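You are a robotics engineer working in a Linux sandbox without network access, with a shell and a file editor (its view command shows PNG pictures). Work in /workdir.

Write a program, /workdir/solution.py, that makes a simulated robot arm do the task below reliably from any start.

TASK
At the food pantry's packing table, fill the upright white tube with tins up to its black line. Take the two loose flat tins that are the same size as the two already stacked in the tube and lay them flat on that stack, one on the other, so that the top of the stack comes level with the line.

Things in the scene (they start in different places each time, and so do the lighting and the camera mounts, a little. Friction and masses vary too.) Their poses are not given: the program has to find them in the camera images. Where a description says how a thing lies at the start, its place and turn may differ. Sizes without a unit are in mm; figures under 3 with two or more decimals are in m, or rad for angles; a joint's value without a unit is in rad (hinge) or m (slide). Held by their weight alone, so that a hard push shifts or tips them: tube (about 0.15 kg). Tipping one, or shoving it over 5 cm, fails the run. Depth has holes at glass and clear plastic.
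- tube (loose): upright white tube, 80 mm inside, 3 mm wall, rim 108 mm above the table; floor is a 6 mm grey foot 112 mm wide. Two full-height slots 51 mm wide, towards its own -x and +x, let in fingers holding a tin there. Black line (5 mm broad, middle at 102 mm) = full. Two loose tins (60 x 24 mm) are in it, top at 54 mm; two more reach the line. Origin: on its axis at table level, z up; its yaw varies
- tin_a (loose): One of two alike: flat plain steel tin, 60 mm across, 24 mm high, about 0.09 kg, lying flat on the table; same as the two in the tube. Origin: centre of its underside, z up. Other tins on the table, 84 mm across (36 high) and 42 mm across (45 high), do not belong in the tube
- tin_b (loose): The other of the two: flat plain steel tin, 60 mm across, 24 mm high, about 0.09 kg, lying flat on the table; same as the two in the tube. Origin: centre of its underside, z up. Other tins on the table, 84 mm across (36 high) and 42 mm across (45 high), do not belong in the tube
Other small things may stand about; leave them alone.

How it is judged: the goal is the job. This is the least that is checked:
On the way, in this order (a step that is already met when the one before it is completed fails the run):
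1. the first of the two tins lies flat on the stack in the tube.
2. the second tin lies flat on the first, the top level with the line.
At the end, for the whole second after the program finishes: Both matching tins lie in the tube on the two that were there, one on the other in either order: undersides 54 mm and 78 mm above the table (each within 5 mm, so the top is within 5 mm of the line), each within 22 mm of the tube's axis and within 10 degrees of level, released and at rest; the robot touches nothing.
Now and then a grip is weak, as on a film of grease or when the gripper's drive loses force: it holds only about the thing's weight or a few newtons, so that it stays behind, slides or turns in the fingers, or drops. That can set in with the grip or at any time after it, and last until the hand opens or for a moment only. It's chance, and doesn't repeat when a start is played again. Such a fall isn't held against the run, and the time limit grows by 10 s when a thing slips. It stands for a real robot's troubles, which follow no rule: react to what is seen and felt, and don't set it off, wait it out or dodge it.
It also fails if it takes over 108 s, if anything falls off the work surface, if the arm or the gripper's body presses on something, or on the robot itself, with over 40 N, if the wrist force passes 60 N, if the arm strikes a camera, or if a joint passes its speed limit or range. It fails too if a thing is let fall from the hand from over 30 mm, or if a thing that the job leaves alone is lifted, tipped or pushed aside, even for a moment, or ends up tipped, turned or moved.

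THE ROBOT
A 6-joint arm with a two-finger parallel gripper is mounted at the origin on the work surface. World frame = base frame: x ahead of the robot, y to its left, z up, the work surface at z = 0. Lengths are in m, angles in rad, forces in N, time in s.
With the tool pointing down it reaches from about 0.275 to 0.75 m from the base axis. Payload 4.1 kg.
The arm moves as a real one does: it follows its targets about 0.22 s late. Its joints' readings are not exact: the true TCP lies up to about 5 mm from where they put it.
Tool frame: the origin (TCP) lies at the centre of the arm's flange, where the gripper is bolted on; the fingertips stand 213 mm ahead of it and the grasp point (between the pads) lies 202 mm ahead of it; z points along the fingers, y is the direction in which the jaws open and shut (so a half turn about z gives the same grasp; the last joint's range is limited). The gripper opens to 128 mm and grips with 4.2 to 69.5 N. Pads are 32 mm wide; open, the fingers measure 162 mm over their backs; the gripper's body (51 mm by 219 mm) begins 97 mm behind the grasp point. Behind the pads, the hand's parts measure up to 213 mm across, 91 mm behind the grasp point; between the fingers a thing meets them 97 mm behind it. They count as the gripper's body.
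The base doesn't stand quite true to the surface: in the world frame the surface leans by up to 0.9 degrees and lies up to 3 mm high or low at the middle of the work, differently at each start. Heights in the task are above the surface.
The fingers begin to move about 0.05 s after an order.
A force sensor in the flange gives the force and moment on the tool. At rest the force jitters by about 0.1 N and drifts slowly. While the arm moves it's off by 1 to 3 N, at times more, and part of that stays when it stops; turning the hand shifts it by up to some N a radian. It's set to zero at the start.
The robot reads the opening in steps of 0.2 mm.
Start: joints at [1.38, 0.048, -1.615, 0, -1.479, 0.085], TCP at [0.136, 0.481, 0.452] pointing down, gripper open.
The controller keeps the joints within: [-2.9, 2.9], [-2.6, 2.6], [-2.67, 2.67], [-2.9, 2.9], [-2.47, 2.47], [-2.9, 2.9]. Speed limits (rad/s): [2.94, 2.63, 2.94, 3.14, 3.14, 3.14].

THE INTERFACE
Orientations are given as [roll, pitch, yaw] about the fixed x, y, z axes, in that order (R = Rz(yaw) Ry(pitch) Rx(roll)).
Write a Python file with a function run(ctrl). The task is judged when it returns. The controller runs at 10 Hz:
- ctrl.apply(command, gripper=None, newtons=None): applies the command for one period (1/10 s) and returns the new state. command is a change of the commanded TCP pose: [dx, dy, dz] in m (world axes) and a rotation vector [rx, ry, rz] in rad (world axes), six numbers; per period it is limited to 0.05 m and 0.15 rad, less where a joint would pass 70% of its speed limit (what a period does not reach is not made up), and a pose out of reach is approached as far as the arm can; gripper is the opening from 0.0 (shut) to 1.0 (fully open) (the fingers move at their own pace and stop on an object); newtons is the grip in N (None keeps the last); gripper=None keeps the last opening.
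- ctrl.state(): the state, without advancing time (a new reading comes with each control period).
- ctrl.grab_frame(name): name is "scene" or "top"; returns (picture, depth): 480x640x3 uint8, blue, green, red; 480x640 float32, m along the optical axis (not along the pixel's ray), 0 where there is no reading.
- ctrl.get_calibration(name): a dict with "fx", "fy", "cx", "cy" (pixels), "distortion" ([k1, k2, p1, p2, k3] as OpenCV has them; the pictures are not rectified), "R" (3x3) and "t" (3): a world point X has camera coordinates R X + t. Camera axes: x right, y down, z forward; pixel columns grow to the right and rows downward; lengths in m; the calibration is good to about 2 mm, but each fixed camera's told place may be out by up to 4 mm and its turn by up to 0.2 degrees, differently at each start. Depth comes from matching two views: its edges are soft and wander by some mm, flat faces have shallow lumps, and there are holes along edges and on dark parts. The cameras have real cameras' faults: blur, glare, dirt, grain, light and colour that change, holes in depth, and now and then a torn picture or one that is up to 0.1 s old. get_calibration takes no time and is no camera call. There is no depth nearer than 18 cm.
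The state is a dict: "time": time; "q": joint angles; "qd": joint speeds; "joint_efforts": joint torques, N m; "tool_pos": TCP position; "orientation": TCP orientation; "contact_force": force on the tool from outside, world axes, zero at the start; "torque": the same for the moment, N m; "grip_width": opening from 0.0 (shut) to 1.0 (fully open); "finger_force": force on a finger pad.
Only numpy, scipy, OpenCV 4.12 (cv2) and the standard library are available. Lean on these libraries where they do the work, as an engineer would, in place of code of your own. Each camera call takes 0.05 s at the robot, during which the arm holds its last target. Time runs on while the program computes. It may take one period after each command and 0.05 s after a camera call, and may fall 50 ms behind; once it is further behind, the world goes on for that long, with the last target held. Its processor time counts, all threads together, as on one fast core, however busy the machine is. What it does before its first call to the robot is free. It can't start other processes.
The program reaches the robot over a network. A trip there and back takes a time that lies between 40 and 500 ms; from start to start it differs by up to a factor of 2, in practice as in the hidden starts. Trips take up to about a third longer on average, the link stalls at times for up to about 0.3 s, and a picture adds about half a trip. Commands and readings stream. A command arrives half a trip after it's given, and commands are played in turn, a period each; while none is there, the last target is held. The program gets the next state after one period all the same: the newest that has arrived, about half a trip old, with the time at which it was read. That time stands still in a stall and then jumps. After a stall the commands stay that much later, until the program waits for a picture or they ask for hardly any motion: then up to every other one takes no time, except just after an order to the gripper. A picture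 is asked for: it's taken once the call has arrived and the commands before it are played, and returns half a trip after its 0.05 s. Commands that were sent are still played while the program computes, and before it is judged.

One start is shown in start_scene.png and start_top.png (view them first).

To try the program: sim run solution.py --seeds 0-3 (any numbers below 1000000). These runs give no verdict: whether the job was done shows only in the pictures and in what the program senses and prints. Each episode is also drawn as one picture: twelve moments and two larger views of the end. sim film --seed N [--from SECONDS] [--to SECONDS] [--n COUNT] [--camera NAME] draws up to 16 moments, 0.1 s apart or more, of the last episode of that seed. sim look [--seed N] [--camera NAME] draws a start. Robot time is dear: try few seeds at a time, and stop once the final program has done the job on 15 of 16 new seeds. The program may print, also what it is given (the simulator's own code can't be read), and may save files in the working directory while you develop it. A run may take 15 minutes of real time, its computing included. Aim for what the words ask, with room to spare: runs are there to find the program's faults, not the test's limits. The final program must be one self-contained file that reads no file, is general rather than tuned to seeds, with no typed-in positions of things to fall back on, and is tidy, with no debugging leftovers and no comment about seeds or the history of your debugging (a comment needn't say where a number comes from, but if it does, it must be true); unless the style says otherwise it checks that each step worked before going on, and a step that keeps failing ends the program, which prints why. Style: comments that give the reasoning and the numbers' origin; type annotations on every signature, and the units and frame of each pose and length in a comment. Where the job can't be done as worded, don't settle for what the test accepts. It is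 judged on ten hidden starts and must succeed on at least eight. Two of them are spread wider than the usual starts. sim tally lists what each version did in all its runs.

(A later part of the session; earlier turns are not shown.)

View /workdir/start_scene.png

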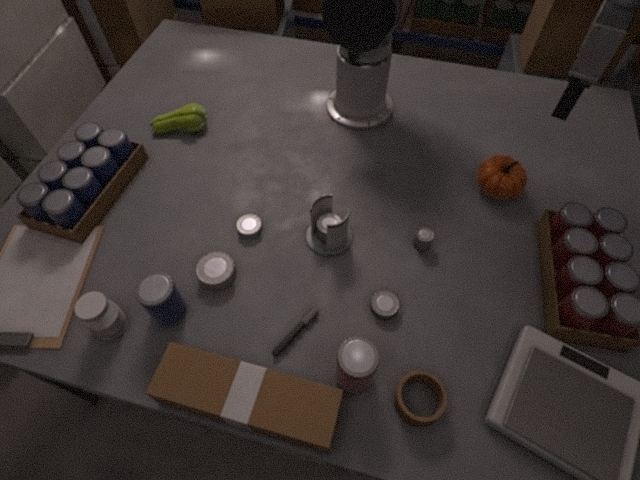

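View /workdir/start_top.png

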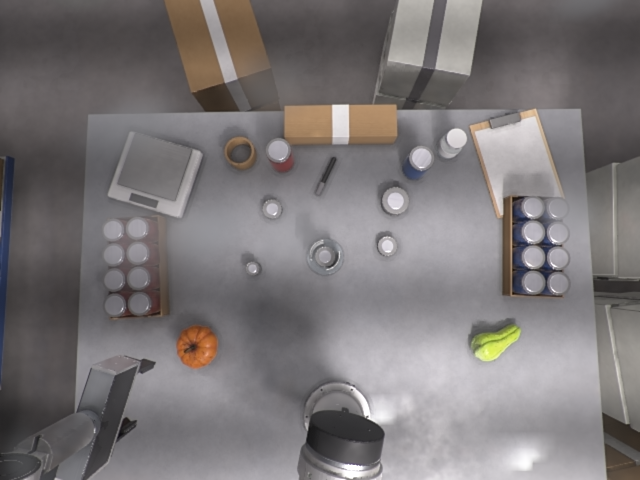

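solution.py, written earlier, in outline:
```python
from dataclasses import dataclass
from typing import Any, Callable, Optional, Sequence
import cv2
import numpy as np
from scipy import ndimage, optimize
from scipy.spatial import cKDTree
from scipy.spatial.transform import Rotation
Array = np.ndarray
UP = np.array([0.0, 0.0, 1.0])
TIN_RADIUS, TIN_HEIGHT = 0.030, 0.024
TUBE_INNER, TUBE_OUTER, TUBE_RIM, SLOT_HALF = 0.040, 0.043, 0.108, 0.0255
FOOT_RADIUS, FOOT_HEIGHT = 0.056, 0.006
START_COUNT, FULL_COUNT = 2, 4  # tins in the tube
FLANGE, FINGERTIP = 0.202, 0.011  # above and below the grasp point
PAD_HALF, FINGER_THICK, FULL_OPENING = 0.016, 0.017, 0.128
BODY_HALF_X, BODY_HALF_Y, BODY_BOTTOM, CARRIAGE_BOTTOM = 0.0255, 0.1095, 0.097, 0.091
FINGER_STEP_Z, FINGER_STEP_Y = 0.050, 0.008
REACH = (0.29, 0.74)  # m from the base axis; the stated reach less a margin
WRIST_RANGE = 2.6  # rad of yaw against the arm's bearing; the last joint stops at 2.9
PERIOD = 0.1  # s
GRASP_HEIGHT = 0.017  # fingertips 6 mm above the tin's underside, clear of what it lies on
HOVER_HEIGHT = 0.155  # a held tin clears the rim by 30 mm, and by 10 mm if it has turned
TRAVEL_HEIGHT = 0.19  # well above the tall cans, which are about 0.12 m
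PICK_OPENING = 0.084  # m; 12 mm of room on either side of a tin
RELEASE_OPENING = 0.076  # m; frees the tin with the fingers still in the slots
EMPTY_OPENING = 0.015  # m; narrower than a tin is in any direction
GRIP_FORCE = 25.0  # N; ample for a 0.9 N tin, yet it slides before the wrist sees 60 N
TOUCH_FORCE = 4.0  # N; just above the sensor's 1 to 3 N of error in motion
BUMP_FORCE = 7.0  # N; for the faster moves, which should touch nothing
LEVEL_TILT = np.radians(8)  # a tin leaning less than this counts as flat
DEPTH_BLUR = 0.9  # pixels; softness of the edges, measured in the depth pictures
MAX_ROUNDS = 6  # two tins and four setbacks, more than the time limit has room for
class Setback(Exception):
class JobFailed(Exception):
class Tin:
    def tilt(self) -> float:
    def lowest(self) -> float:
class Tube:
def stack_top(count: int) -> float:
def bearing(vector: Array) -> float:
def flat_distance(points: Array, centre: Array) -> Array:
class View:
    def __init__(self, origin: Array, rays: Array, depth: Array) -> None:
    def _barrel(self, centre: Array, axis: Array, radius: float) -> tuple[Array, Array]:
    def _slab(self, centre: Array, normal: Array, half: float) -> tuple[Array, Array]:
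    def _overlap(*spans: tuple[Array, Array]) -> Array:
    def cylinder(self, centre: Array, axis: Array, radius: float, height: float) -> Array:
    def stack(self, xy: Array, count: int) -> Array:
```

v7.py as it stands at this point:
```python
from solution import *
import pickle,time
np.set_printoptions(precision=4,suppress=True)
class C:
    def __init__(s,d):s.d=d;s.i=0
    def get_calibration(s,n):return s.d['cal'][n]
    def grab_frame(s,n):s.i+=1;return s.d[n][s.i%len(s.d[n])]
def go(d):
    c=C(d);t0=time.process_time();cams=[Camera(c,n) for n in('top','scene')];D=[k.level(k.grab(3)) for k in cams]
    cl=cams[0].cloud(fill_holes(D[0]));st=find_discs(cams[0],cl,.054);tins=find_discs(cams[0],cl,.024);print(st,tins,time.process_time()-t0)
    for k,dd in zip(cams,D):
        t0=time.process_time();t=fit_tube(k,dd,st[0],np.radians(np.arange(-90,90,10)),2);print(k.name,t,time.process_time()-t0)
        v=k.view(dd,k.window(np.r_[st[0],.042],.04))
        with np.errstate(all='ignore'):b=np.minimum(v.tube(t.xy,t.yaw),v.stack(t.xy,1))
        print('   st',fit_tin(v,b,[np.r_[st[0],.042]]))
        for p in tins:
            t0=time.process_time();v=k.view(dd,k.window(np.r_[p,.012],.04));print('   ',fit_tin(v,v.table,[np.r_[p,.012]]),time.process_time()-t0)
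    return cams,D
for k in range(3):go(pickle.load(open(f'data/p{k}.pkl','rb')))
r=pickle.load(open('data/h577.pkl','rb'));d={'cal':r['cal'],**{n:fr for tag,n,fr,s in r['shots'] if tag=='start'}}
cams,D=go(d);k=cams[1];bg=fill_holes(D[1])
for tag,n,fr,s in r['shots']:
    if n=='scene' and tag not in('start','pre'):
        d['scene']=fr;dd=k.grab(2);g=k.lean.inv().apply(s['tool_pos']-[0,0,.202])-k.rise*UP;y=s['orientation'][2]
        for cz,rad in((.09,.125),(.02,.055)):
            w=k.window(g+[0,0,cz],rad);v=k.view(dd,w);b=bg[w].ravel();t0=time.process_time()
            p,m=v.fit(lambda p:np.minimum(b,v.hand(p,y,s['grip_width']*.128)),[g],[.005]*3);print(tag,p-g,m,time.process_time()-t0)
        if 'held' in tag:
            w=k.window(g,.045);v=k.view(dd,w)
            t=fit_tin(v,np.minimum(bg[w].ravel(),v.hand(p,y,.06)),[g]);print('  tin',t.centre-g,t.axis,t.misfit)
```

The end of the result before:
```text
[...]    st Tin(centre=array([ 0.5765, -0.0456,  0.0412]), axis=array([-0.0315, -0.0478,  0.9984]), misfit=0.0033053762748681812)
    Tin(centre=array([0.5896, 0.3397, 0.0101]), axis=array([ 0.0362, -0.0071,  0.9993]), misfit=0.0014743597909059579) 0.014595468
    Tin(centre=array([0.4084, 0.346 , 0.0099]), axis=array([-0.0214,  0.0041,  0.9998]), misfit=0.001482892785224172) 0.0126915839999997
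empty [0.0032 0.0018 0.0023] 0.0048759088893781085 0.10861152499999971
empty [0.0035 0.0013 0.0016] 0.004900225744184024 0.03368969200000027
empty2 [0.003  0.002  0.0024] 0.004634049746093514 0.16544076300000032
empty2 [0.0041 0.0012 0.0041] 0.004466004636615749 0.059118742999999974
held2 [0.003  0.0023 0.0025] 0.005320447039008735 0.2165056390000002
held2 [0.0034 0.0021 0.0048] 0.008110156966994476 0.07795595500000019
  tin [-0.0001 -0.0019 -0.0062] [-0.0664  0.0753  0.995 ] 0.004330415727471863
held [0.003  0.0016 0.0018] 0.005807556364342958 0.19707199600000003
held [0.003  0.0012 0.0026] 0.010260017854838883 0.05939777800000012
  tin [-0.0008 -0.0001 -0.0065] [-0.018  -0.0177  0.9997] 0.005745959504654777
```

```bash
cd /workdir; cat > v8.py <<'E'
import solution as S, pickle, numpy as np
exec(open('v7.py').read().split('def go')[0])
for k in range(3):
    c=C(pickle.load(open(f'data/p{k}.pkl','rb')));cams=[Camera(c,n) for n in('top','scene')];D=[k.level(k.grab(5)) for k in cams]
    st=find_discs(cams[0],cams[0].cloud(fill_holes(D[0])),.054)
    for sh in(.022,.024,.0255,.027,.029):
        S.SLOT_HALF=sh
        print(k,sh,[(t.xy,round(np.degrees(t.yaw),1),round(t.misfit*1e3,2)) for t in(fit_tube(a,b,st[0],np.radians(np.arange(-90,90,10)),2) for a,b in zip(cams,D))])
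E
python3 v8.py
cat >> solution.py <<'E'


# ---------------------------------------------------------------- the arm

class Arm:
    """Moves the grasp point in the table frame, as the scene camera sees that frame.

    A pose is [x, y, z, yaw, pitch] (m, rad); pitch turns the hand about the jaws' travel,
    with 0 pointing straight down.
    """

    def __init__(self, ctrl: Any, camera: Camera) -> None:
        self.ctrl, self.lean, self.rise = ctrl, camera.lean, camera.rise
        self.state = ctrl.state()
        self.correction = np.zeros(3)  # m, table frame; seen place less reported place
        self.holding = False
        # The commanded TCP pose (m, world), which the controller only takes changes of.
        self.tcp = np.array(self.state["tool_pos"])
        self.turn = Rotation.from_euler("xyz", self.state["orientation"])
        self.pose = np.r_[self.reported(), self.state["orientation"][2], 0.0]

    @property
    def opening(self) -> float:
        """Gap between the pads, m."""
        return self.state["grip_width"] * FULL_OPENING

    def reported(self) -> Array:
        """The grasp point according to the joints; m, table frame."""
        turn = Rotation.from_euler("xyz", self.state["orientation"])
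        world = self.state["tool_pos"] + turn.apply(FLANGE * UP)
        return self.lean.inv().apply(world) - self.rise * UP + self.correction

    def correct(self, seen: Array) -> None:
        """Take note that the resting grasp point was seen at `seen`; m, table frame."""
        change = seen - self.reported()
        self.correction += change
        self.pose[:3] += change

    def yaw_for(self, yaw: float, xy: Array) -> float:
        """Of the half turns of `yaw` (rad), the nearest one the wrist can reach at `xy` (m)."""
        options = yaw + np.pi * np.arange(-3, 4)
        options = options[np.abs(options - bearing(xy)) < WRIST_RANGE]
        return float(options[np.abs(options - self.pose[3]).argmin()])

    def _step(self, pose: Array, **grip: float) -> None:
        """Command a pose for one period, and notice if the tin has left the fingers."""
        turn = self.lean * Rotation.from_euler("xyz", [np.pi, pose[4], pose[3]])
        tcp = self.lean.apply(pose[:3] - self.correction + self.rise * UP) - turn.apply(FLANGE * UP)
        self.state = self.ctrl.apply(np.r_[tcp - self.tcp, (turn * self.turn.inv()).as_rotvec()],
                                     **grip)
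        self.pose, self.tcp, self.turn = pose.copy(), tcp, turn
        if self.holding and self.opening < EMPTY_OPENING:
            self.holding = False
            raise Setback("the tin slipped out of the fingers")

    def _arrived(self) -> bool:
        """At the commanded pose and still, to within the noise of the readings."""
        return (np.linalg.norm(self.reported() - self.pose[:3]) < 0.002
                and np.abs(self.state["qd"]).max() < 0.02)

    def settle(self) -> None:
        """Wait for the arm, which lags its commands by up to a second over the link."""
        for _ in range(25):
            self._step(self.pose)
            if self._arrived():
                return
        # A command cut short by the controller is not made up: count on from where it is.
        self.tcp = np.array(self.state["tool_pos"])
        self.turn = Rotation.from_euler("xyz", self.state["orientation"])
        self.pose[:3] = self.reported()
        raise Setback("the arm did not reach its target")

    @staticmethod
    def route(start: Array, goal: Array, shares: Array, bulge: float = 0.0) -> Array:
        """Places (xy; m) along a path that swings round the base and so stays within reach.

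        `shares` run from 0 at the start to 1 at the goal; `bulge` (m) bows the path outwards.
        """
        radius = np.interp(shares, [0, 1], [np.hypot(*start[:2]), np.hypot(*goal[:2])])
        radius += 4 * bulge * shares * (1 - shares)
        angle = np.interp(shares, [0, 1], [bearing(start), bearing(goal)])
        return np.c_[radius * np.cos(angle), radius * np.sin(angle)]

    def move(self, xy: Optional[Array] = None, z: Optional[float] = None,
             yaw: Optional[float] = None, pitch: Optional[float] = None,
             bulge: float = 0.0, speed: float = 0.4, **grip: float) -> None:
        """Stream a smooth free move with a peak of `speed` (m/s); what is not given is kept."""
        start, goal = self.pose.copy(), self.pose.copy()
        for index, value in ((slice(0, 2), xy), (2, z), (3, yaw), (4, pitch)):
            if value is not None:
                goal[index] = value
        length = np.linalg.norm(goal[:3] - start[:3]) + 2 * abs(bulge)
        swing, twist = abs(bearing(goal) - bearing(start)), abs(goal[3] - start[3])
        # Rates (rad/s) stay under the controller's caps: 1.5 for the tool, 2.2 for the last
        # joint. The profile peaks at 1.5 times its mean; the square root softens short moves.
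        seconds = 1.5 * max(length / speed, twist / 1.3, (swing + twist) / 1.9,
                            abs(goal[4] - start[4]) / 0.6, 1.3 * np.sqrt(length), PERIOD / 2)
        ticks = np.linspace(0, 1, int(np.ceil(seconds / PERIOD)) + 1)[1:]
        shares = ticks ** 2 * (3 - 2 * ticks)
        poses = start + np.outer(shares, goal - start)
        poses[:, :2] = self.route(start, goal, shares, bulge)
        for pose in poses:
            self._step(pose, **grip)
            grip = {}

    def lower(self, z: float, speed: float, limit: float) -> bool:
        """From rest, go down to `z` (m) at `speed` (m/s); True if it met `limit` (N) first.

        After a touch the hand returns to where that was felt, undoing the press of the
        commands that were still on their way.
        """
        rest = []
        for _ in range(2):
            self._step(self.pose)
            rest.append(self.state["contact_force"][2])
        waited = 0
        while waited < 20:
            pose = self.pose.copy()
            pose[2] = max(z, pose[2] - speed * PERIOD)
            self._step(pose)
            if self.state["contact_force"][2] - np.mean(rest) > limit:
                pose[2] = self.reported()[2] + 0.0005
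                self._step(pose)
                return True
            if pose[2] <= z:
                waited += 1
                if self._arrived() and waited > 2:
                    break
        return False

    def grip(self) -> None:
        """Close on a tin and check that its diameter is between the pads."""
        self._step(self.pose, gripper=0.0, newtons=GRIP_FORCE)
        steady = 0
        for _ in range(25):
            before = self.opening
            self._step(self.pose)
            pressing = self.state["finger_force"] > 0.2 and abs(self.opening - before) < 0.0005
            steady = steady + 1 if pressing else 0
            if steady == 2 or self.opening < EMPTY_OPENING:
                break
        if abs(self.opening - 2 * TIN_RADIUS) > 0.005:
            gap = self.opening
            self.release(PICK_OPENING)
            raise Setback(f"the fingers closed to {gap * 1000:.0f} mm, which is not a tin")
        self.holding = True

    def release(self, opening: float) -> None:
        """Open to `opening` (m) and check that the fingers got there."""
        self.holding = False
        self._step(self.pose, gripper=opening / FULL_OPENING)
        for _ in range(25):
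            self._step(self.pose)
            if self.opening > opening - 0.003:
                return
        raise Setback("the fingers did not open")


# ---------------------------------------------------------------- the job

class Job:
    """Look, move one tin, look again, until the tube is seen to be full."""

    def __init__(self, ctrl: Any, top: Camera, scene: Camera) -> None:
        self.top, self.scene = top, scene
        # The latest depth pictures with the arm out of the way; m.
        self.depth = {camera: camera.level(camera.grab(3)) for camera in (top, scene)}
        self.arm = Arm(ctrl, scene)
        self.park = self.arm.pose.copy()  # the arm starts clear of both cameras' view
        self.count = START_COUNT
        self._find_tube()
        self._take_stock()
        if len(self.loose) < FULL_COUNT - START_COUNT:
            print(f"only {len(self.loose)} matching tin(s) seen at the start")
        # Heights without the matching tins (m, table frame): what a fallen tin stands out from.
        self.bare = self.cloud[..., 2].copy()
        for tin in self.loose:
            self.bare[flat_distance(self.cloud, tin.centre) < TIN_RADIUS + 0.008] = 0.0

    # ------------------------------------------------------------ seeing

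    def _find_tube(self) -> None:
        """Find the tube by its stack, and bring the top camera into line with the scene camera."""
        cloud = self.top.cloud(fill_holes(self.depth[self.top]))
        yaws = np.radians(np.arange(-90, 90, 10))
        fits = [[fit_tube(camera, self.depth[camera], xy, yaws, START_COUNT)
                 for camera in (self.top, self.scene)]
                for xy in find_discs(self.top, cloud, stack_top(START_COUNT))
                if np.hypot(*xy) < REACH[1] + 0.05]
        if not fits:
            raise JobFailed("no tube with a stack of two tins was seen")
        above, self.tube = min(fits, key=lambda pair: pair[0].misfit + pair[1].misfit)
        self.top.origin[:2] += self.tube.xy - above.xy

    def _take_stock(self) -> None:
        """From the latest pictures: the tube, how full it is, and the tins lying flat outside."""
        self.cloud = self.top.cloud(fill_holes(self.depth[self.top]))
        middle = np.median(self.cloud[flat_distance(self.cloud, self.tube.xy) < 0.015, 2])
        count = int(np.clip(round((middle - FOOT_HEIGHT) / TIN_HEIGHT), START_COUNT, FULL_COUNT))
        above, aside = (fit_tube(camera, self.depth[camera], self.tube.xy, [self.tube.yaw], count)
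                        for camera in (self.top, self.scene))
        if min(above.misfit, aside.misfit) > 0.008:  # m; a good fit leaves about 3 mm
            raise JobFailed("the tube is not to be seen standing upright")
        self.tube = Tube(aside.xy, (above.yaw + aside.yaw) / 2, aside.misfit)

        centre = np.r_[self.tube.xy, stack_top(count) - TIN_HEIGHT / 2]
        view = self.top.view(self.depth[self.top], self.top.window(centre, 0.04))
        with np.errstate(invalid="ignore"):
            below = np.minimum(view.tube(above.xy, above.yaw), view.stack(above.xy, count - 1))
        uppermost = fit_tin(view, below, [centre])
        self.stack_level = (uppermost.tilt < LEVEL_TILT
                            and abs(middle - stack_top(count)) < 0.006
                            and flat_distance(uppermost.centre, above.xy) < 0.02)
        if self.stack_level:
            self.count = count
        print(f"stack: {count} tins, top at {middle * 1000:.0f} mm, "
              f"{flat_distance(uppermost.centre, above.xy) * 1000:.0f} mm off the axis"
              + ("" if self.stack_level else ", NOT level"))

        found = [self._locate(xy) for xy in find_discs(self.top, self.cloud, TIN_HEIGHT)
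                 if REACH[0] - 0.02 < np.hypot(*xy) < REACH[1] + 0.03]
        self.loose = [tin for tin in found if tin is not None]

    def _locate(self, xy: Array) -> Optional[Tin]:
        """The flat tin near `xy` (m, table frame) by both cameras, or None if it is no tin."""
        fits = []
        for camera in (self.top, self.scene):
            centre = np.r_[xy, TIN_HEIGHT / 2]
            view = camera.view(self.depth[camera], camera.window(centre, 0.035))
            if view.seen.mean() > 0.5:
                fits.append(fit_tin(view, view.table, [centre]))
        # Something tall can hide the tin from one camera; a clear view leaves about 2 mm.
        fits = [fit for fit in fits if fit.misfit < 0.006 and flat_distance(fit.centre, xy) < 0.01]
        if not fits or min(fit.tilt for fit in fits) > LEVEL_TILT:
            return None
        centre = np.average([fit.centre for fit in fits], axis=0,
                            weights=[fit.misfit ** -2 for fit in fits])
        return Tin(np.r_[centre[:2], TIN_HEIGHT / 2], UP, fits[0].misfit)

    def _find_stray(self) -> Optional[Tin]:
        """A tin that has come to lie askew or on its edge: the largest thing that is new."""
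        ground = self.bare.copy()
        if self.count > START_COUNT:
            inside = flat_distance(self.cloud, self.tube.xy) < TUBE_INNER
            ground[inside] = np.maximum(ground[inside], stack_top(self.count))
        new = ((self.cloud[..., 2] - ground > 0.012) & (self.cloud[..., 2] < HOVER_HEIGHT)
               & (self.cloud[..., 2] > 0.012))
        for tin in self.loose:
            new &= flat_distance(self.cloud, tin.centre) > TIN_RADIUS + 0.006
        labels, number = ndimage.label(ndimage.binary_opening(new, np.ones((5, 5))))
        if number == 0:
            return None
        points = self.cloud[labels == np.bincount(labels.ravel())[1:].argmax() + 1]
        crest = np.percentile(points[:, 2], 90)
        centres = [np.r_[points[:, :2].mean(axis=0), crest - drop] for drop in (0.012, 0.02, 0.028)]
        leans = [tilt * np.array([np.cos(turn), np.sin(turn)])
                 for tilt in np.radians([10, 30, 60, 90]) for turn in np.radians(range(0, 360, 20))]
        window = self.top.window(centres[1], 0.045)
        view = self.top.view(self.depth[self.top], window)
        backdrop = (ground[window].ravel() - view.origin[2]) / view.rays[2]
        tin = fit_tin(view, backdrop, centres, leans)
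        return tin if tin.misfit < 0.008 else None

    def _obstacles(self, tin: Tin) -> Array:
        """Points on everything that stands on the table except `tin`; m, table frame."""
        points = self.cloud[(self.cloud[..., 2] > 0.009) & (self.cloud[..., 2] < 0.25)]
        offset = points - tin.centre
        along = offset @ tin.axis
        own = ((np.abs(along) < TIN_HEIGHT / 2 + 0.012)
               & (np.linalg.norm(offset - np.outer(along, tin.axis), axis=1) < TIN_RADIUS + 0.009))
        # Depth loses much of the thin walls and the low foot, so they are added by their sizes.
        angles = np.radians(np.arange(0, 360, 5))
        ring = np.c_[np.cos(angles + self.tube.yaw), np.sin(angles + self.tube.yaw), 0 * angles]
        base = np.r_[self.tube.xy, 0.0]
        walls = ring[np.abs(np.sin(angles)) * TUBE_OUTER > SLOT_HALF] * TUBE_OUTER + TUBE_RIM * UP
        return np.vstack([points[~own], base + walls, base + ring * FOOT_RADIUS + FOOT_HEIGHT * UP])

    def _look_at_hand(self) -> Array:
        """Measure the hand where it hovers and correct the arm; returns the depth picture (m)."""
        self.arm.settle()
        depth = self.scene.grab(2)
        grasp, yaw = self.arm.reported(), self.arm.pose[3]
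        window = self.scene.window(grasp + BODY_BOTTOM * UP, 0.125)
        view = self.scene.view(depth, window)
        backdrop = fill_holes(self.depth[self.scene][window]).ravel()
        seen, misfit = view.fit(
            lambda place: np.minimum(backdrop, view.hand(place, yaw, self.arm.opening)),
            [grasp], [0.006] * 3)
        # The stated errors add up to under 20 mm, and a good fit leaves about 5 mm.
        if np.linalg.norm(seen - grasp) > 0.02 or misfit > 0.012:
            raise Setback("the hand was not seen where it should be")
        self.arm.correct(seen)
        return depth

    def _look_at_held_tin(self) -> Tin:
        """The pose of the tin in the fingers, seen over the tube."""
        depth = self._look_at_hand()
        self.arm.settle()  # brings a fresh reading of the fingers
        grasp, yaw = self.arm.pose[:3], self.arm.pose[3]
        window = self.scene.window(grasp, 0.045)
        view = self.scene.view(depth, window)
        backdrop = np.minimum(fill_holes(self.depth[self.scene][window]).ravel(),
                              view.hand(grasp, yaw, self.arm.opening))
        # Flat pads leave the tin free only to slide along them and to turn about the jaws' travel.
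        across, jaws = np.array([np.cos(yaw), np.sin(yaw), 0.0]), np.array([-np.sin(yaw), np.cos(yaw)])
        centres = [grasp + shift * across - sag * UP
                   for shift in (-0.01, 0.0, 0.01) for sag in (0.006, 0.016)]
        return fit_tin(view, backdrop, centres, [jaws * turn for turn in np.radians(range(-90, 90, 15))])

    # ------------------------------------------------------------ planning

    def _clearance(self, grasp: Array, yaw: float, obstacles: Array) -> float:
        """Sideways room (m) round the open hand coming straight down to `grasp` (m, table frame)."""
        local = Rotation.from_euler("z", -yaw).apply(obstacles - grasp)
        x, y, z = np.abs(local[:, 0]), np.abs(local[:, 1]), local[:, 2]
        fingers = np.hypot(np.maximum(x - PAD_HALF, 0),
                           np.maximum(y - PICK_OPENING / 2 - FINGER_THICK, 0))
        body = np.hypot(np.maximum(x - BODY_HALF_X, 0), np.maximum(y - BODY_HALF_Y, 0))
        # Heights are allowed to be out by 5 mm at the fingertips and 20 mm at soft-edged tops.
        return float(min(fingers[z > -FINGERTIP - 0.005].min(initial=1.0),
                         body[z > CARRIAGE_BOTTOM - 0.02].min(initial=1.0)))

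    def _grasp_yaw(self, tin: Tin, grasp: Array) -> tuple[float, float]:
        """The yaw (rad) to take a tin with, and the room (m) that it leaves."""
        obstacles = self._obstacles(tin)
        obstacles = obstacles[flat_distance(obstacles, grasp) < 0.16]
        if tin.tilt > LEVEL_TILT:  # only its level diameter lies square to the pads
            yaws = np.array([bearing(tin.axis)])
        else:
            yaws = self._broadside() + np.radians(np.arange(-90, 90, 5))
        rooms = np.array([self._clearance(grasp, yaw, obstacles) for yaw in yaws])
        # Room beyond 25 mm is worth nothing; then the least turning on the way decides.
        best = (np.minimum(rooms, 0.025) - 0.001 * np.abs(yaws - self._broadside())).argmax()
        return float(yaws[best]), float(rooms[best])

    def _broadside(self) -> float:
        """The yaw (rad) at which the scene camera looks between the fingers over the tube."""
        return bearing(self.scene.origin[:2] - self.tube.xy)

    def _detour(self, goal: Array, obstacles: Array) -> float:
        """How far (m) to bow the way to `goal` so that a tin is not carried over other things."""
        others = cKDTree(obstacles[flat_distance(obstacles, self.tube.xy) > FOOT_RADIUS + 0.005, :2])

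        def cost(bulge: float) -> float:
            path = self.arm.route(self.arm.pose, goal, np.linspace(0, 1, 30), bulge)
            radius = np.hypot(*path.T)
            if bulge and (radius.min() < REACH[0] + 0.03 or radius.max() > REACH[1]):
                return np.inf
            return np.maximum(2 * TIN_RADIUS - others.query(path)[0], 0).mean() + 0.01 * abs(bulge)

        return min(np.arange(-5, 4) * 0.03, key=cost)

    def _free_spot(self, obstacles: Array) -> Array:
        """A near and open place on the table in easy reach; xy, m, table frame."""
        radius, angle = np.meshgrid(np.linspace(0.38, 0.58, 9), np.linspace(-0.7, 0.7, 29))
        spots = np.c_[(radius * np.cos(angle)).ravel(), (radius * np.sin(angle)).ravel()]
        room = np.minimum(cKDTree(obstacles[:, :2]).query(spots)[0], 0.16)
        return spots[(room - 0.1 * flat_distance(spots, self.arm.pose)).argmax()]

    # ------------------------------------------------------------ acting

    def _pick(self, tin: Tin) -> Array:
        """Grip a tin and lift it; returns where its middle is from the grasp point (m, table)."""
        arm = self.arm
        grasp = tin.centre + (GRASP_HEIGHT - TIN_HEIGHT / 2) * UP
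        if flat_distance(grasp, self.tube.xy) < TUBE_INNER / 2 and grasp[2] < TUBE_RIM + 0.015:
            grasp[:2], yaw = self.tube.xy, self.tube.yaw + np.pi / 2  # through the slots
        else:
            yaw, room = self._grasp_yaw(tin, grasp)
            if room < 0.003:
                raise Setback("there is no room for the hand round the tin")
        arm.move(grasp[:2], TRAVEL_HEIGHT, arm.yaw_for(yaw, grasp), gripper=PICK_OPENING / FULL_OPENING)
        arm.move(z=min(tin.centre[2] + 0.04 + 0.02 * np.sin(tin.tilt), TRAVEL_HEIGHT))
        arm.settle()
        if arm.lower(grasp[2], 0.03, BUMP_FORCE):
            raise Setback("a finger met something beside the tin")
        arm.grip()
        arm.move(z=HOVER_HEIGHT, speed=0.2)
        return tin.centre - grasp

    def _insert(self, tin: Tin) -> None:
        """Lay the held tin, as just measured, on the stack."""
        arm = self.arm
        sag = arm.pose[2] - tin.lowest  # m from the grasp point down to the tin's underside
        across = (tin.centre[:2] - arm.pose[:2]) @ [np.cos(arm.pose[3]), np.sin(arm.pose[3])]
        yaw = arm.yaw_for(self.tube.yaw + np.pi / 2, self.tube.xy)
        # Tin and fingers have about equal room, so they share the tin's offset in the hand.
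        xy = self.tube.xy - across / 2 * np.array([np.cos(yaw), np.sin(yaw)])
        arm.move(xy, TUBE_RIM + sag + 0.008, yaw)
        arm.settle()
        landing = stack_top(self.count) + sag
        if arm.lower(landing + 0.005, 0.02, BUMP_FORCE) and arm.pose[2] > landing + 0.008:
            raise Setback("the way down the tube is blocked")
        if not arm.lower(landing - 0.008, 0.005, TOUCH_FORCE):
            print("the stack was not felt; the next look will tell")
        arm.release(RELEASE_OPENING)

    def _set_down(self, tin: Tin, obstacles: Array) -> None:
        """Put a tin that is held askew (pose as of now) on the table, where it comes to lie flat."""
        arm = self.arm
        to_hand = Rotation.from_euler("z", -arm.pose[3])
        offset, axis = to_hand.apply([tin.centre - arm.pose[:3], tin.axis])
        # A tin falls flat from under 68 degrees (atan of 30/12); the hand takes off what is over 45.
        lean = np.arctan2(axis[0], axis[2])
        pitch = float(np.clip(lean, -np.pi / 4, np.pi / 4) - lean)
        offset, axis = Rotation.from_euler("y", pitch).apply([offset, axis])
        tips = FINGERTIP * np.cos(pitch) + PAD_HALF * abs(np.sin(pitch))
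        landing = max(-Tin(offset, axis, 0.0).lowest, tips)
        spot = self._free_spot(obstacles)
        arm.move(spot, yaw=arm.yaw_for(bearing(spot) + np.pi / 2, spot), speed=0.3)
        arm.move(z=landing + 0.012, pitch=pitch, speed=0.2)
        arm.settle()
        arm.lower(landing - 0.008, 0.008, TOUCH_FORCE)
        arm.release(PICK_OPENING)

    def _transfer(self, tin: Tin) -> None:
        """Take a flat tin to the tube; if it sits badly or will not go in, put it down again."""
        arm = self.arm
        obstacles = self._obstacles(tin)
        self._pick(tin)
        arm.move(self.tube.xy, yaw=arm.yaw_for(self._broadside(), self.tube.xy),
                 bulge=self._detour(self.tube.xy, obstacles), speed=0.3)
        for _ in range(2):
            try:
                tin = self._look_at_held_tin()
                if tin.tilt > LEVEL_TILT or flat_distance(tin.centre, arm.pose) > 0.011:
                    print("the tin has shifted in the fingers")
                    self._set_down(tin, obstacles)
                else:
                    self._insert(tin)
                return
            except Setback as setback:
                if not arm.holding:
                    raise
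                print(setback)
                arm.move(z=HOVER_HEIGHT, pitch=0.0, speed=0.15)
                arm.move(self.tube.xy, yaw=arm.yaw_for(self._broadside(), self.tube.xy))
        self._set_down(Tin(arm.pose[:3] - 0.008 * UP, UP, 0.0), obstacles)

    def _rescue(self, tin: Tin) -> None:
        """Take a tin that lies askew, in the tube or outside it, and lay it flat on the table."""
        obstacles = self._obstacles(tin)
        offset = self._pick(tin)
        self._set_down(Tin(self.arm.pose[:3] + offset, tin.axis, tin.misfit), obstacles)

    def _withdraw_and_look(self) -> None:
        """Go straight up, out of the cameras' way, and take stock."""
        self.arm.move(z=TRAVEL_HEIGHT, speed=0.25)
        self.arm.move(self.park[:2], self.park[2], self.park[3], 0.0, speed=0.45)
        self.depth = {camera: camera.grab(2) for camera in (self.scene, self.top)}
        self._take_stock()

    def _calibrate(self) -> None:
        """Show the empty hand to the scene camera over the tube, so that the first grip is true."""
        self.arm.move(self.tube.xy, TRAVEL_HEIGHT, self.arm.yaw_for(self._broadside(), self.tube.xy),
                      gripper=PICK_OPENING / FULL_OPENING)
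        for _ in range(3):
            try:
                self._look_at_hand()
                return
            except Setback as setback:
                print(setback)
        raise JobFailed("the hand could not be measured")

    def fill(self) -> None:
        """Work until the stack is seen level with the line."""
        self._calibrate()
        for _ in range(MAX_ROUNDS):
            try:
                missing = not self.stack_level or self.count + len(self.loose) < FULL_COUNT
                stray = self._find_stray() if missing else None
                if stray is not None:
                    print(f"a tin lies at {np.degrees(stray.tilt):.0f} degrees; laying it flat")
                    self._rescue(stray)
                elif self.loose and self.stack_level:
                    # The roomier tin goes first, as it may be what crowds the other.
                    self._transfer(max(self.loose, key=lambda tin: self._grasp_yaw(
                        tin, np.r_[tin.centre[:2], GRASP_HEIGHT])[1]))
                else:
                    print("no tin is ready to be taken; looking again")
            except Setback as setback:
                print(setback)
                if self.arm.holding:
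                    raise JobFailed("a tin is in the hand and could not be put down") from setback
            self._withdraw_and_look()
            if self.count == FULL_COUNT and self.stack_level:
                return
        raise JobFailed(f"the tube holds {self.count} tins after {MAX_ROUNDS} rounds")


def run(ctrl: Any) -> None:
    """Fill the tube, and print how it ended."""
    cv2.setNumThreads(1)  # all threads count against the clock
    try:
        Job(ctrl, Camera(ctrl, "top"), Camera(ctrl, "scene")).fill()
        print("done: the stack is level with the line")
    except (JobFailed, Setback) as reason:
        print(f"stopped: {reason}")
E
sed -i 's/^LEVEL_TILT = .*/LEVEL_TILT = np.radians(15)  # counts as flat; a flat tin reads up to about 8 degrees/' solution.py
cat > mkdev.py <<'E'
# builds dev.py = solution.py + logging (+ optional fault injection)
import sys
src=open('solution.py').read()
src+='''
import pickle as _pk, time as _tm
np.set_printoptions(precision=4,suppress=True,linewidth=200)
_run=run
class _W:
    def __init__(s,c):s.c=c;s.log=[];s.frames=[];s.job=None;s.hook=None;s.cal={n:c.get_calibration(n) for n in('top','scene')}
    def __getattr__(s,k):return getattr(s.c,k)
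    def apply(s,cmd,**k):
        if s.hook:k=s.hook(s,k)
        st=s.c.apply(cmd,**k);s.log.append((np.array(cmd),k,st,s.arm.pose.copy(),s.arm.holding));return st
    def grab_frame(s,n):
        f=s.c.grab_frame(n);s.frames.append((n,s.c.state()['time'],f[1]));return f
def _wrap(w,cls,name,show):
    f=getattr(cls,name)
    def g(self,*a,**k):
        if cls is Job:w.job=self
        if cls is Arm:w.arm=self
        r=f(self,*a,**k)
        if show:print('  [%.1f] %s'%(w.c.state()['time'],name),show(self,a,r))
        return r
    setattr(cls,name,g)
def _fault(w):pass
FAULT
def run(ctrl):
    w=_W(ctrl)
    _wrap(w,Arm,'__init__',None)
    _wrap(w,Job,'_take_stock',lambda s,a,r:'tube %s yaw %.1f mis %.4f loose %s'%(s.tube.xy,np.degrees(s.tube.yaw),s.tube.misfit,[t.centre[:2] for t in s.loose]))
    _wrap(w,Arm,'correct',lambda s,a,r:s.correction)
    _wrap(w,Arm,'grip',lambda s,a,r:'%.4f yaw %.2f F %s'%(s.opening,s.pose[3],s.state['contact_force'].round(1)))
    _wrap(w,Arm,'lower',lambda s,a,r:'to %.4f -> %s at %.4f F %s'%(a[0],r,s.pose[2],s.state['contact_force'].round(1)))
    _wrap(w,Job,'_look_at_held_tin',lambda s,a,r:'off %s tilt %.0f mis %.4f'%(Rotation.from_euler('z',-s.arm.pose[3]).apply(r.centre-s.arm.pose[:3]),np.degrees(r.tilt),r.misfit))
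    _wrap(w,Job,'_find_stray',lambda s,a,r:r)
    _fault(w)
    try:_run(w)
    finally:
        ff=[s['finger_force'] for c,k,s,p,h in w.log if h]
        if ff:print('  finger force while holding',round(min(ff),1),round(max(ff),1))
        nm='/workdir/data/r%d.pkl'%abs(w.cal['scene']['t'][0]*1e6);print(' ',nm)
        _pk.dump({'cal':w.cal,'log':w.log,'frames':w.frames},open(nm,'wb'))
'''.replace('FAULT',open(sys.argv[1]).read() if len(sys.argv)>1 else '')
open('dev.py','w').write(src)
E
python3 mkdev.py; sim run dev.py --seeds 0-1
```

```text
0 0.022 [(array([ 0.5826, -0.0503]), np.float64(-28.7), 2.81), (array([ 0.5781, -0.0472]), np.float64(-19.8), 2.41)]
0 0.024 [(array([ 0.5829, -0.0503]), np.float64(-26.3), 2.54), (array([ 0.5779, -0.0472]), np.float64(-22.9), 2.3)]
0 0.0255 [(array([ 0.5828, -0.0498]), np.float64(-26.5), 2.48), (array([ 0.5781, -0.0473]), np.float64(-25.4), 2.24)]
0 0.027 [(array([ 0.5833, -0.0502]), np.float64(-29.1), 2.55), (array([ 0.578 , -0.0472]), np.float64(-28.0), 2.21)]
0 0.029 [(array([ 0.5819, -0.0503]), np.float64(-30.1), 2.75), (array([ 0.5779, -0.0472]), np.float64(-31.1), 2.3)]
1 0.022 [(array([ 0.6586, -0.0635]), np.float64(-35.9), 3.12), (array([ 0.6474, -0.067 ]), np.float64(-24.1), 2.98)]
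1 0.024 [(array([ 0.6587, -0.0639]), np.float64(-34.6), 2.79), (array([ 0.6472, -0.0668]), np.float64(-28.5), 2.85)]
1 0.0255 [(array([ 0.6587, -0.0639]), np.float64(-35.1), 2.6), (array([ 0.647 , -0.0664]), np.float64(-31.6), 2.71)]
1 0.027 [(array([ 0.6586, -0.0635]), np.float64(-36.9), 2.67), (array([ 0.6466, -0.0662]), np.float64(-29.4), 2.72)]
1 0.029 [(array([ 0.6578, -0.0634]), np.float64(-35.6), 2.88), (array([ 0.6475, -0.0672]), np.float64(-34.6), 2.71)]
2 0.022 [(array([0.6194, 0.1569]), np.float64(32.7), 2.71), (array([0.6233, 0.1505]), np.float64(23.5), 3.09)]
2 0.024 [(array([0.619 , 0.1566]), np.float64(30.1), 2.45), (array([0.6233, 0.1505]), np.float64(26.5), 2.81)]
2 0.0255 [(array([0.6191, 0.1562]), np.float64(31.3), 2.25), (array([0.6234, 0.1506]), np.float64(29.3), 2.58)]
2 0.027 [(array([0.6189, 0.1565]), np.float64(30.6), 2.31), (array([0.6235, 0.1507]), np.float64(30.7), 2.45)]
2 0.029 [(array([0.6189, 0.156 ]), np.float64(26.6), 2.58), (array([0.6235, 0.1507]), np.float64(34.2), 2.5)]
seed 0: ran (60.52 s, 1.44 s of it while the program computed)
  peaks (forces smoothed over 0.04 s; joint_speed as a share of its limit): {'wrist_N': 22.25, 'joint_speed': 0.31}
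  printed:
    stack: 2 tins, top at 53 mm, 4 mm off the axis
      [3.6] _take_stock tube [ 0.6469 -0.0663] yaw -32.6 mis 0.0026 loose [array([ 0.5286, -0.3362]), array([0.4049, 0.2329])]
      [8.7] correct [-0.0049 -0.0069  0.0025]
      [13.8] lower to 0.0170 -> False at 0.0170 F [ 3.6 -2.5  0.1]
      [14.6] grip 0.0594 yaw 0.54 F [ 3.3 -2.4  0.9]
      [19.7] correct [-0.0041 -0.0045  0.0025]
      [19.9] _look_at_held_tin off [ 0.0009 -0.0003 -0.0044] tilt 3 mis 0.0060
      [25.1] lower to 0.0770 -> False at 0.0770 F [ 1.6 -0.3 -1.7]
      [28.4] lower to 0.0640 -> False at 0.0640 F [ 2.4 -0.8  1.6]
    the stack was not felt; the next look will tell
    stack: 3 tins, top at 77 mm, 3 mm off the axis
      [34.8] _take_stock tube [ 0.6467 -0.067 ] yaw -32.2 mis 0.0025 loose [array([0.4047, 0.2331])]
      [40.2] lower to 0.0170 -> False at 0.0170 F [ 3.7 -2.4  0. ]
      [41.1] grip 0.0594 yaw 0.54 F [ 3.1 -1.6  3. ]
      [46.5] correct [-0.0046 -0.0073  0.0015]
      [46.6] _look_at_held_tin off [-0.0002  0.0013 -0.0052] tilt 4 mis 0.0056
      [50.6] lower to 0.1021 -> False at 0.1021 F [ 1.5 -0.1 -1.5]
      [52.8] lower to 0.0891 -> True at 0.0966 F [ 0.7 -0.6  6.5]
    stack: 4 tins, top at 101 mm, 2 mm off the axis
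      [59.1] _take_stock tube [ 0.6473 -0.0664] yaw -33.0 mis 0.0024 loose []
    done: the stack is level with the line
      finger force while holding 13.2 25.0
      /workdir/data/r85735.pkl
seed 1: ran (65.59 s, 1.38 s of it while the program computed)
  peaks (forces smoothed over 0.04 s; joint_speed as a share of its limit): {'wrist_N': 30.18, 'joint_speed': 0.39}
  printed:
    stack: 2 tins, top at 53 mm, 3 mm off the axis
      [4.2] _take_stock tube [0.6236 0.151 ] yaw 29.6 mis 0.0033 loose [array([ 0.5425, -0.2793]), array([0.4763, 0.3078])]
      [8.8] correct [ 0.004  -0.0043  0.0011]
      [13.5] lower to 0.0170 -> False at 0.0170 F [-4.7  0.7  0.3]
      [14.4] grip 0.0592 yaw -0.03 F [-4.7  0.9 -0.1]
      [19.6] correct [ 0.0049 -0.0029  0.0013]
      [19.7] _look_at_held_tin off [-0.0027  0.0007 -0.0076] tilt 2 mis 0.0055
      [25.6] lower to 0.0798 -> False at 0.0798 F [-6.2  4.4 -0.6]
      [28.4] lower to 0.0668 -> True at 0.0718 F [-8.2  3.3 12.4]
    stack: 3 tins, top at 77 mm, 4 mm off the axis
      [35.5] _take_stock tube [0.6229 0.1511] yaw 29.3 mis 0.0036 loose [array([ 0.5418, -0.2796])]
      [42.9] lower to 0.0170 -> False at 0.0170 F [-5.6 -0.5  0.1]
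      [43.8] grip 0.0592 yaw -0.03 F [-4.9  0.3  0.2]
      [49.8] correct [ 0.0041 -0.0015  0.0014]
      [49.9] _look_at_held_tin off [ 0.0019  0.0003 -0.006 ] tilt 2 mis 0.0052
      [54.6] lower to 0.1020 -> False at 0.1020 F [-6.8  3.4 -1. ]
      [57.2] lower to 0.0890 -> True at 0.0946 F [-8.1  3.6  8.3]
    stack: 4 tins, top at 100 mm, 3 mm off the axis
      [64.1] _take_stock tube [0.623  0.1505] yaw 29.9 mis 0.0034 loose []
    done: the stack is level with the line
      finger force while holding 25.0 25.0
      /workdir/data/r47166.pkl
seed 0 drawn, picture: /workdir/pics/film_6_0.png
seed 1 drawn, picture: /workdir/pics/film_6_1.png
2 run
```

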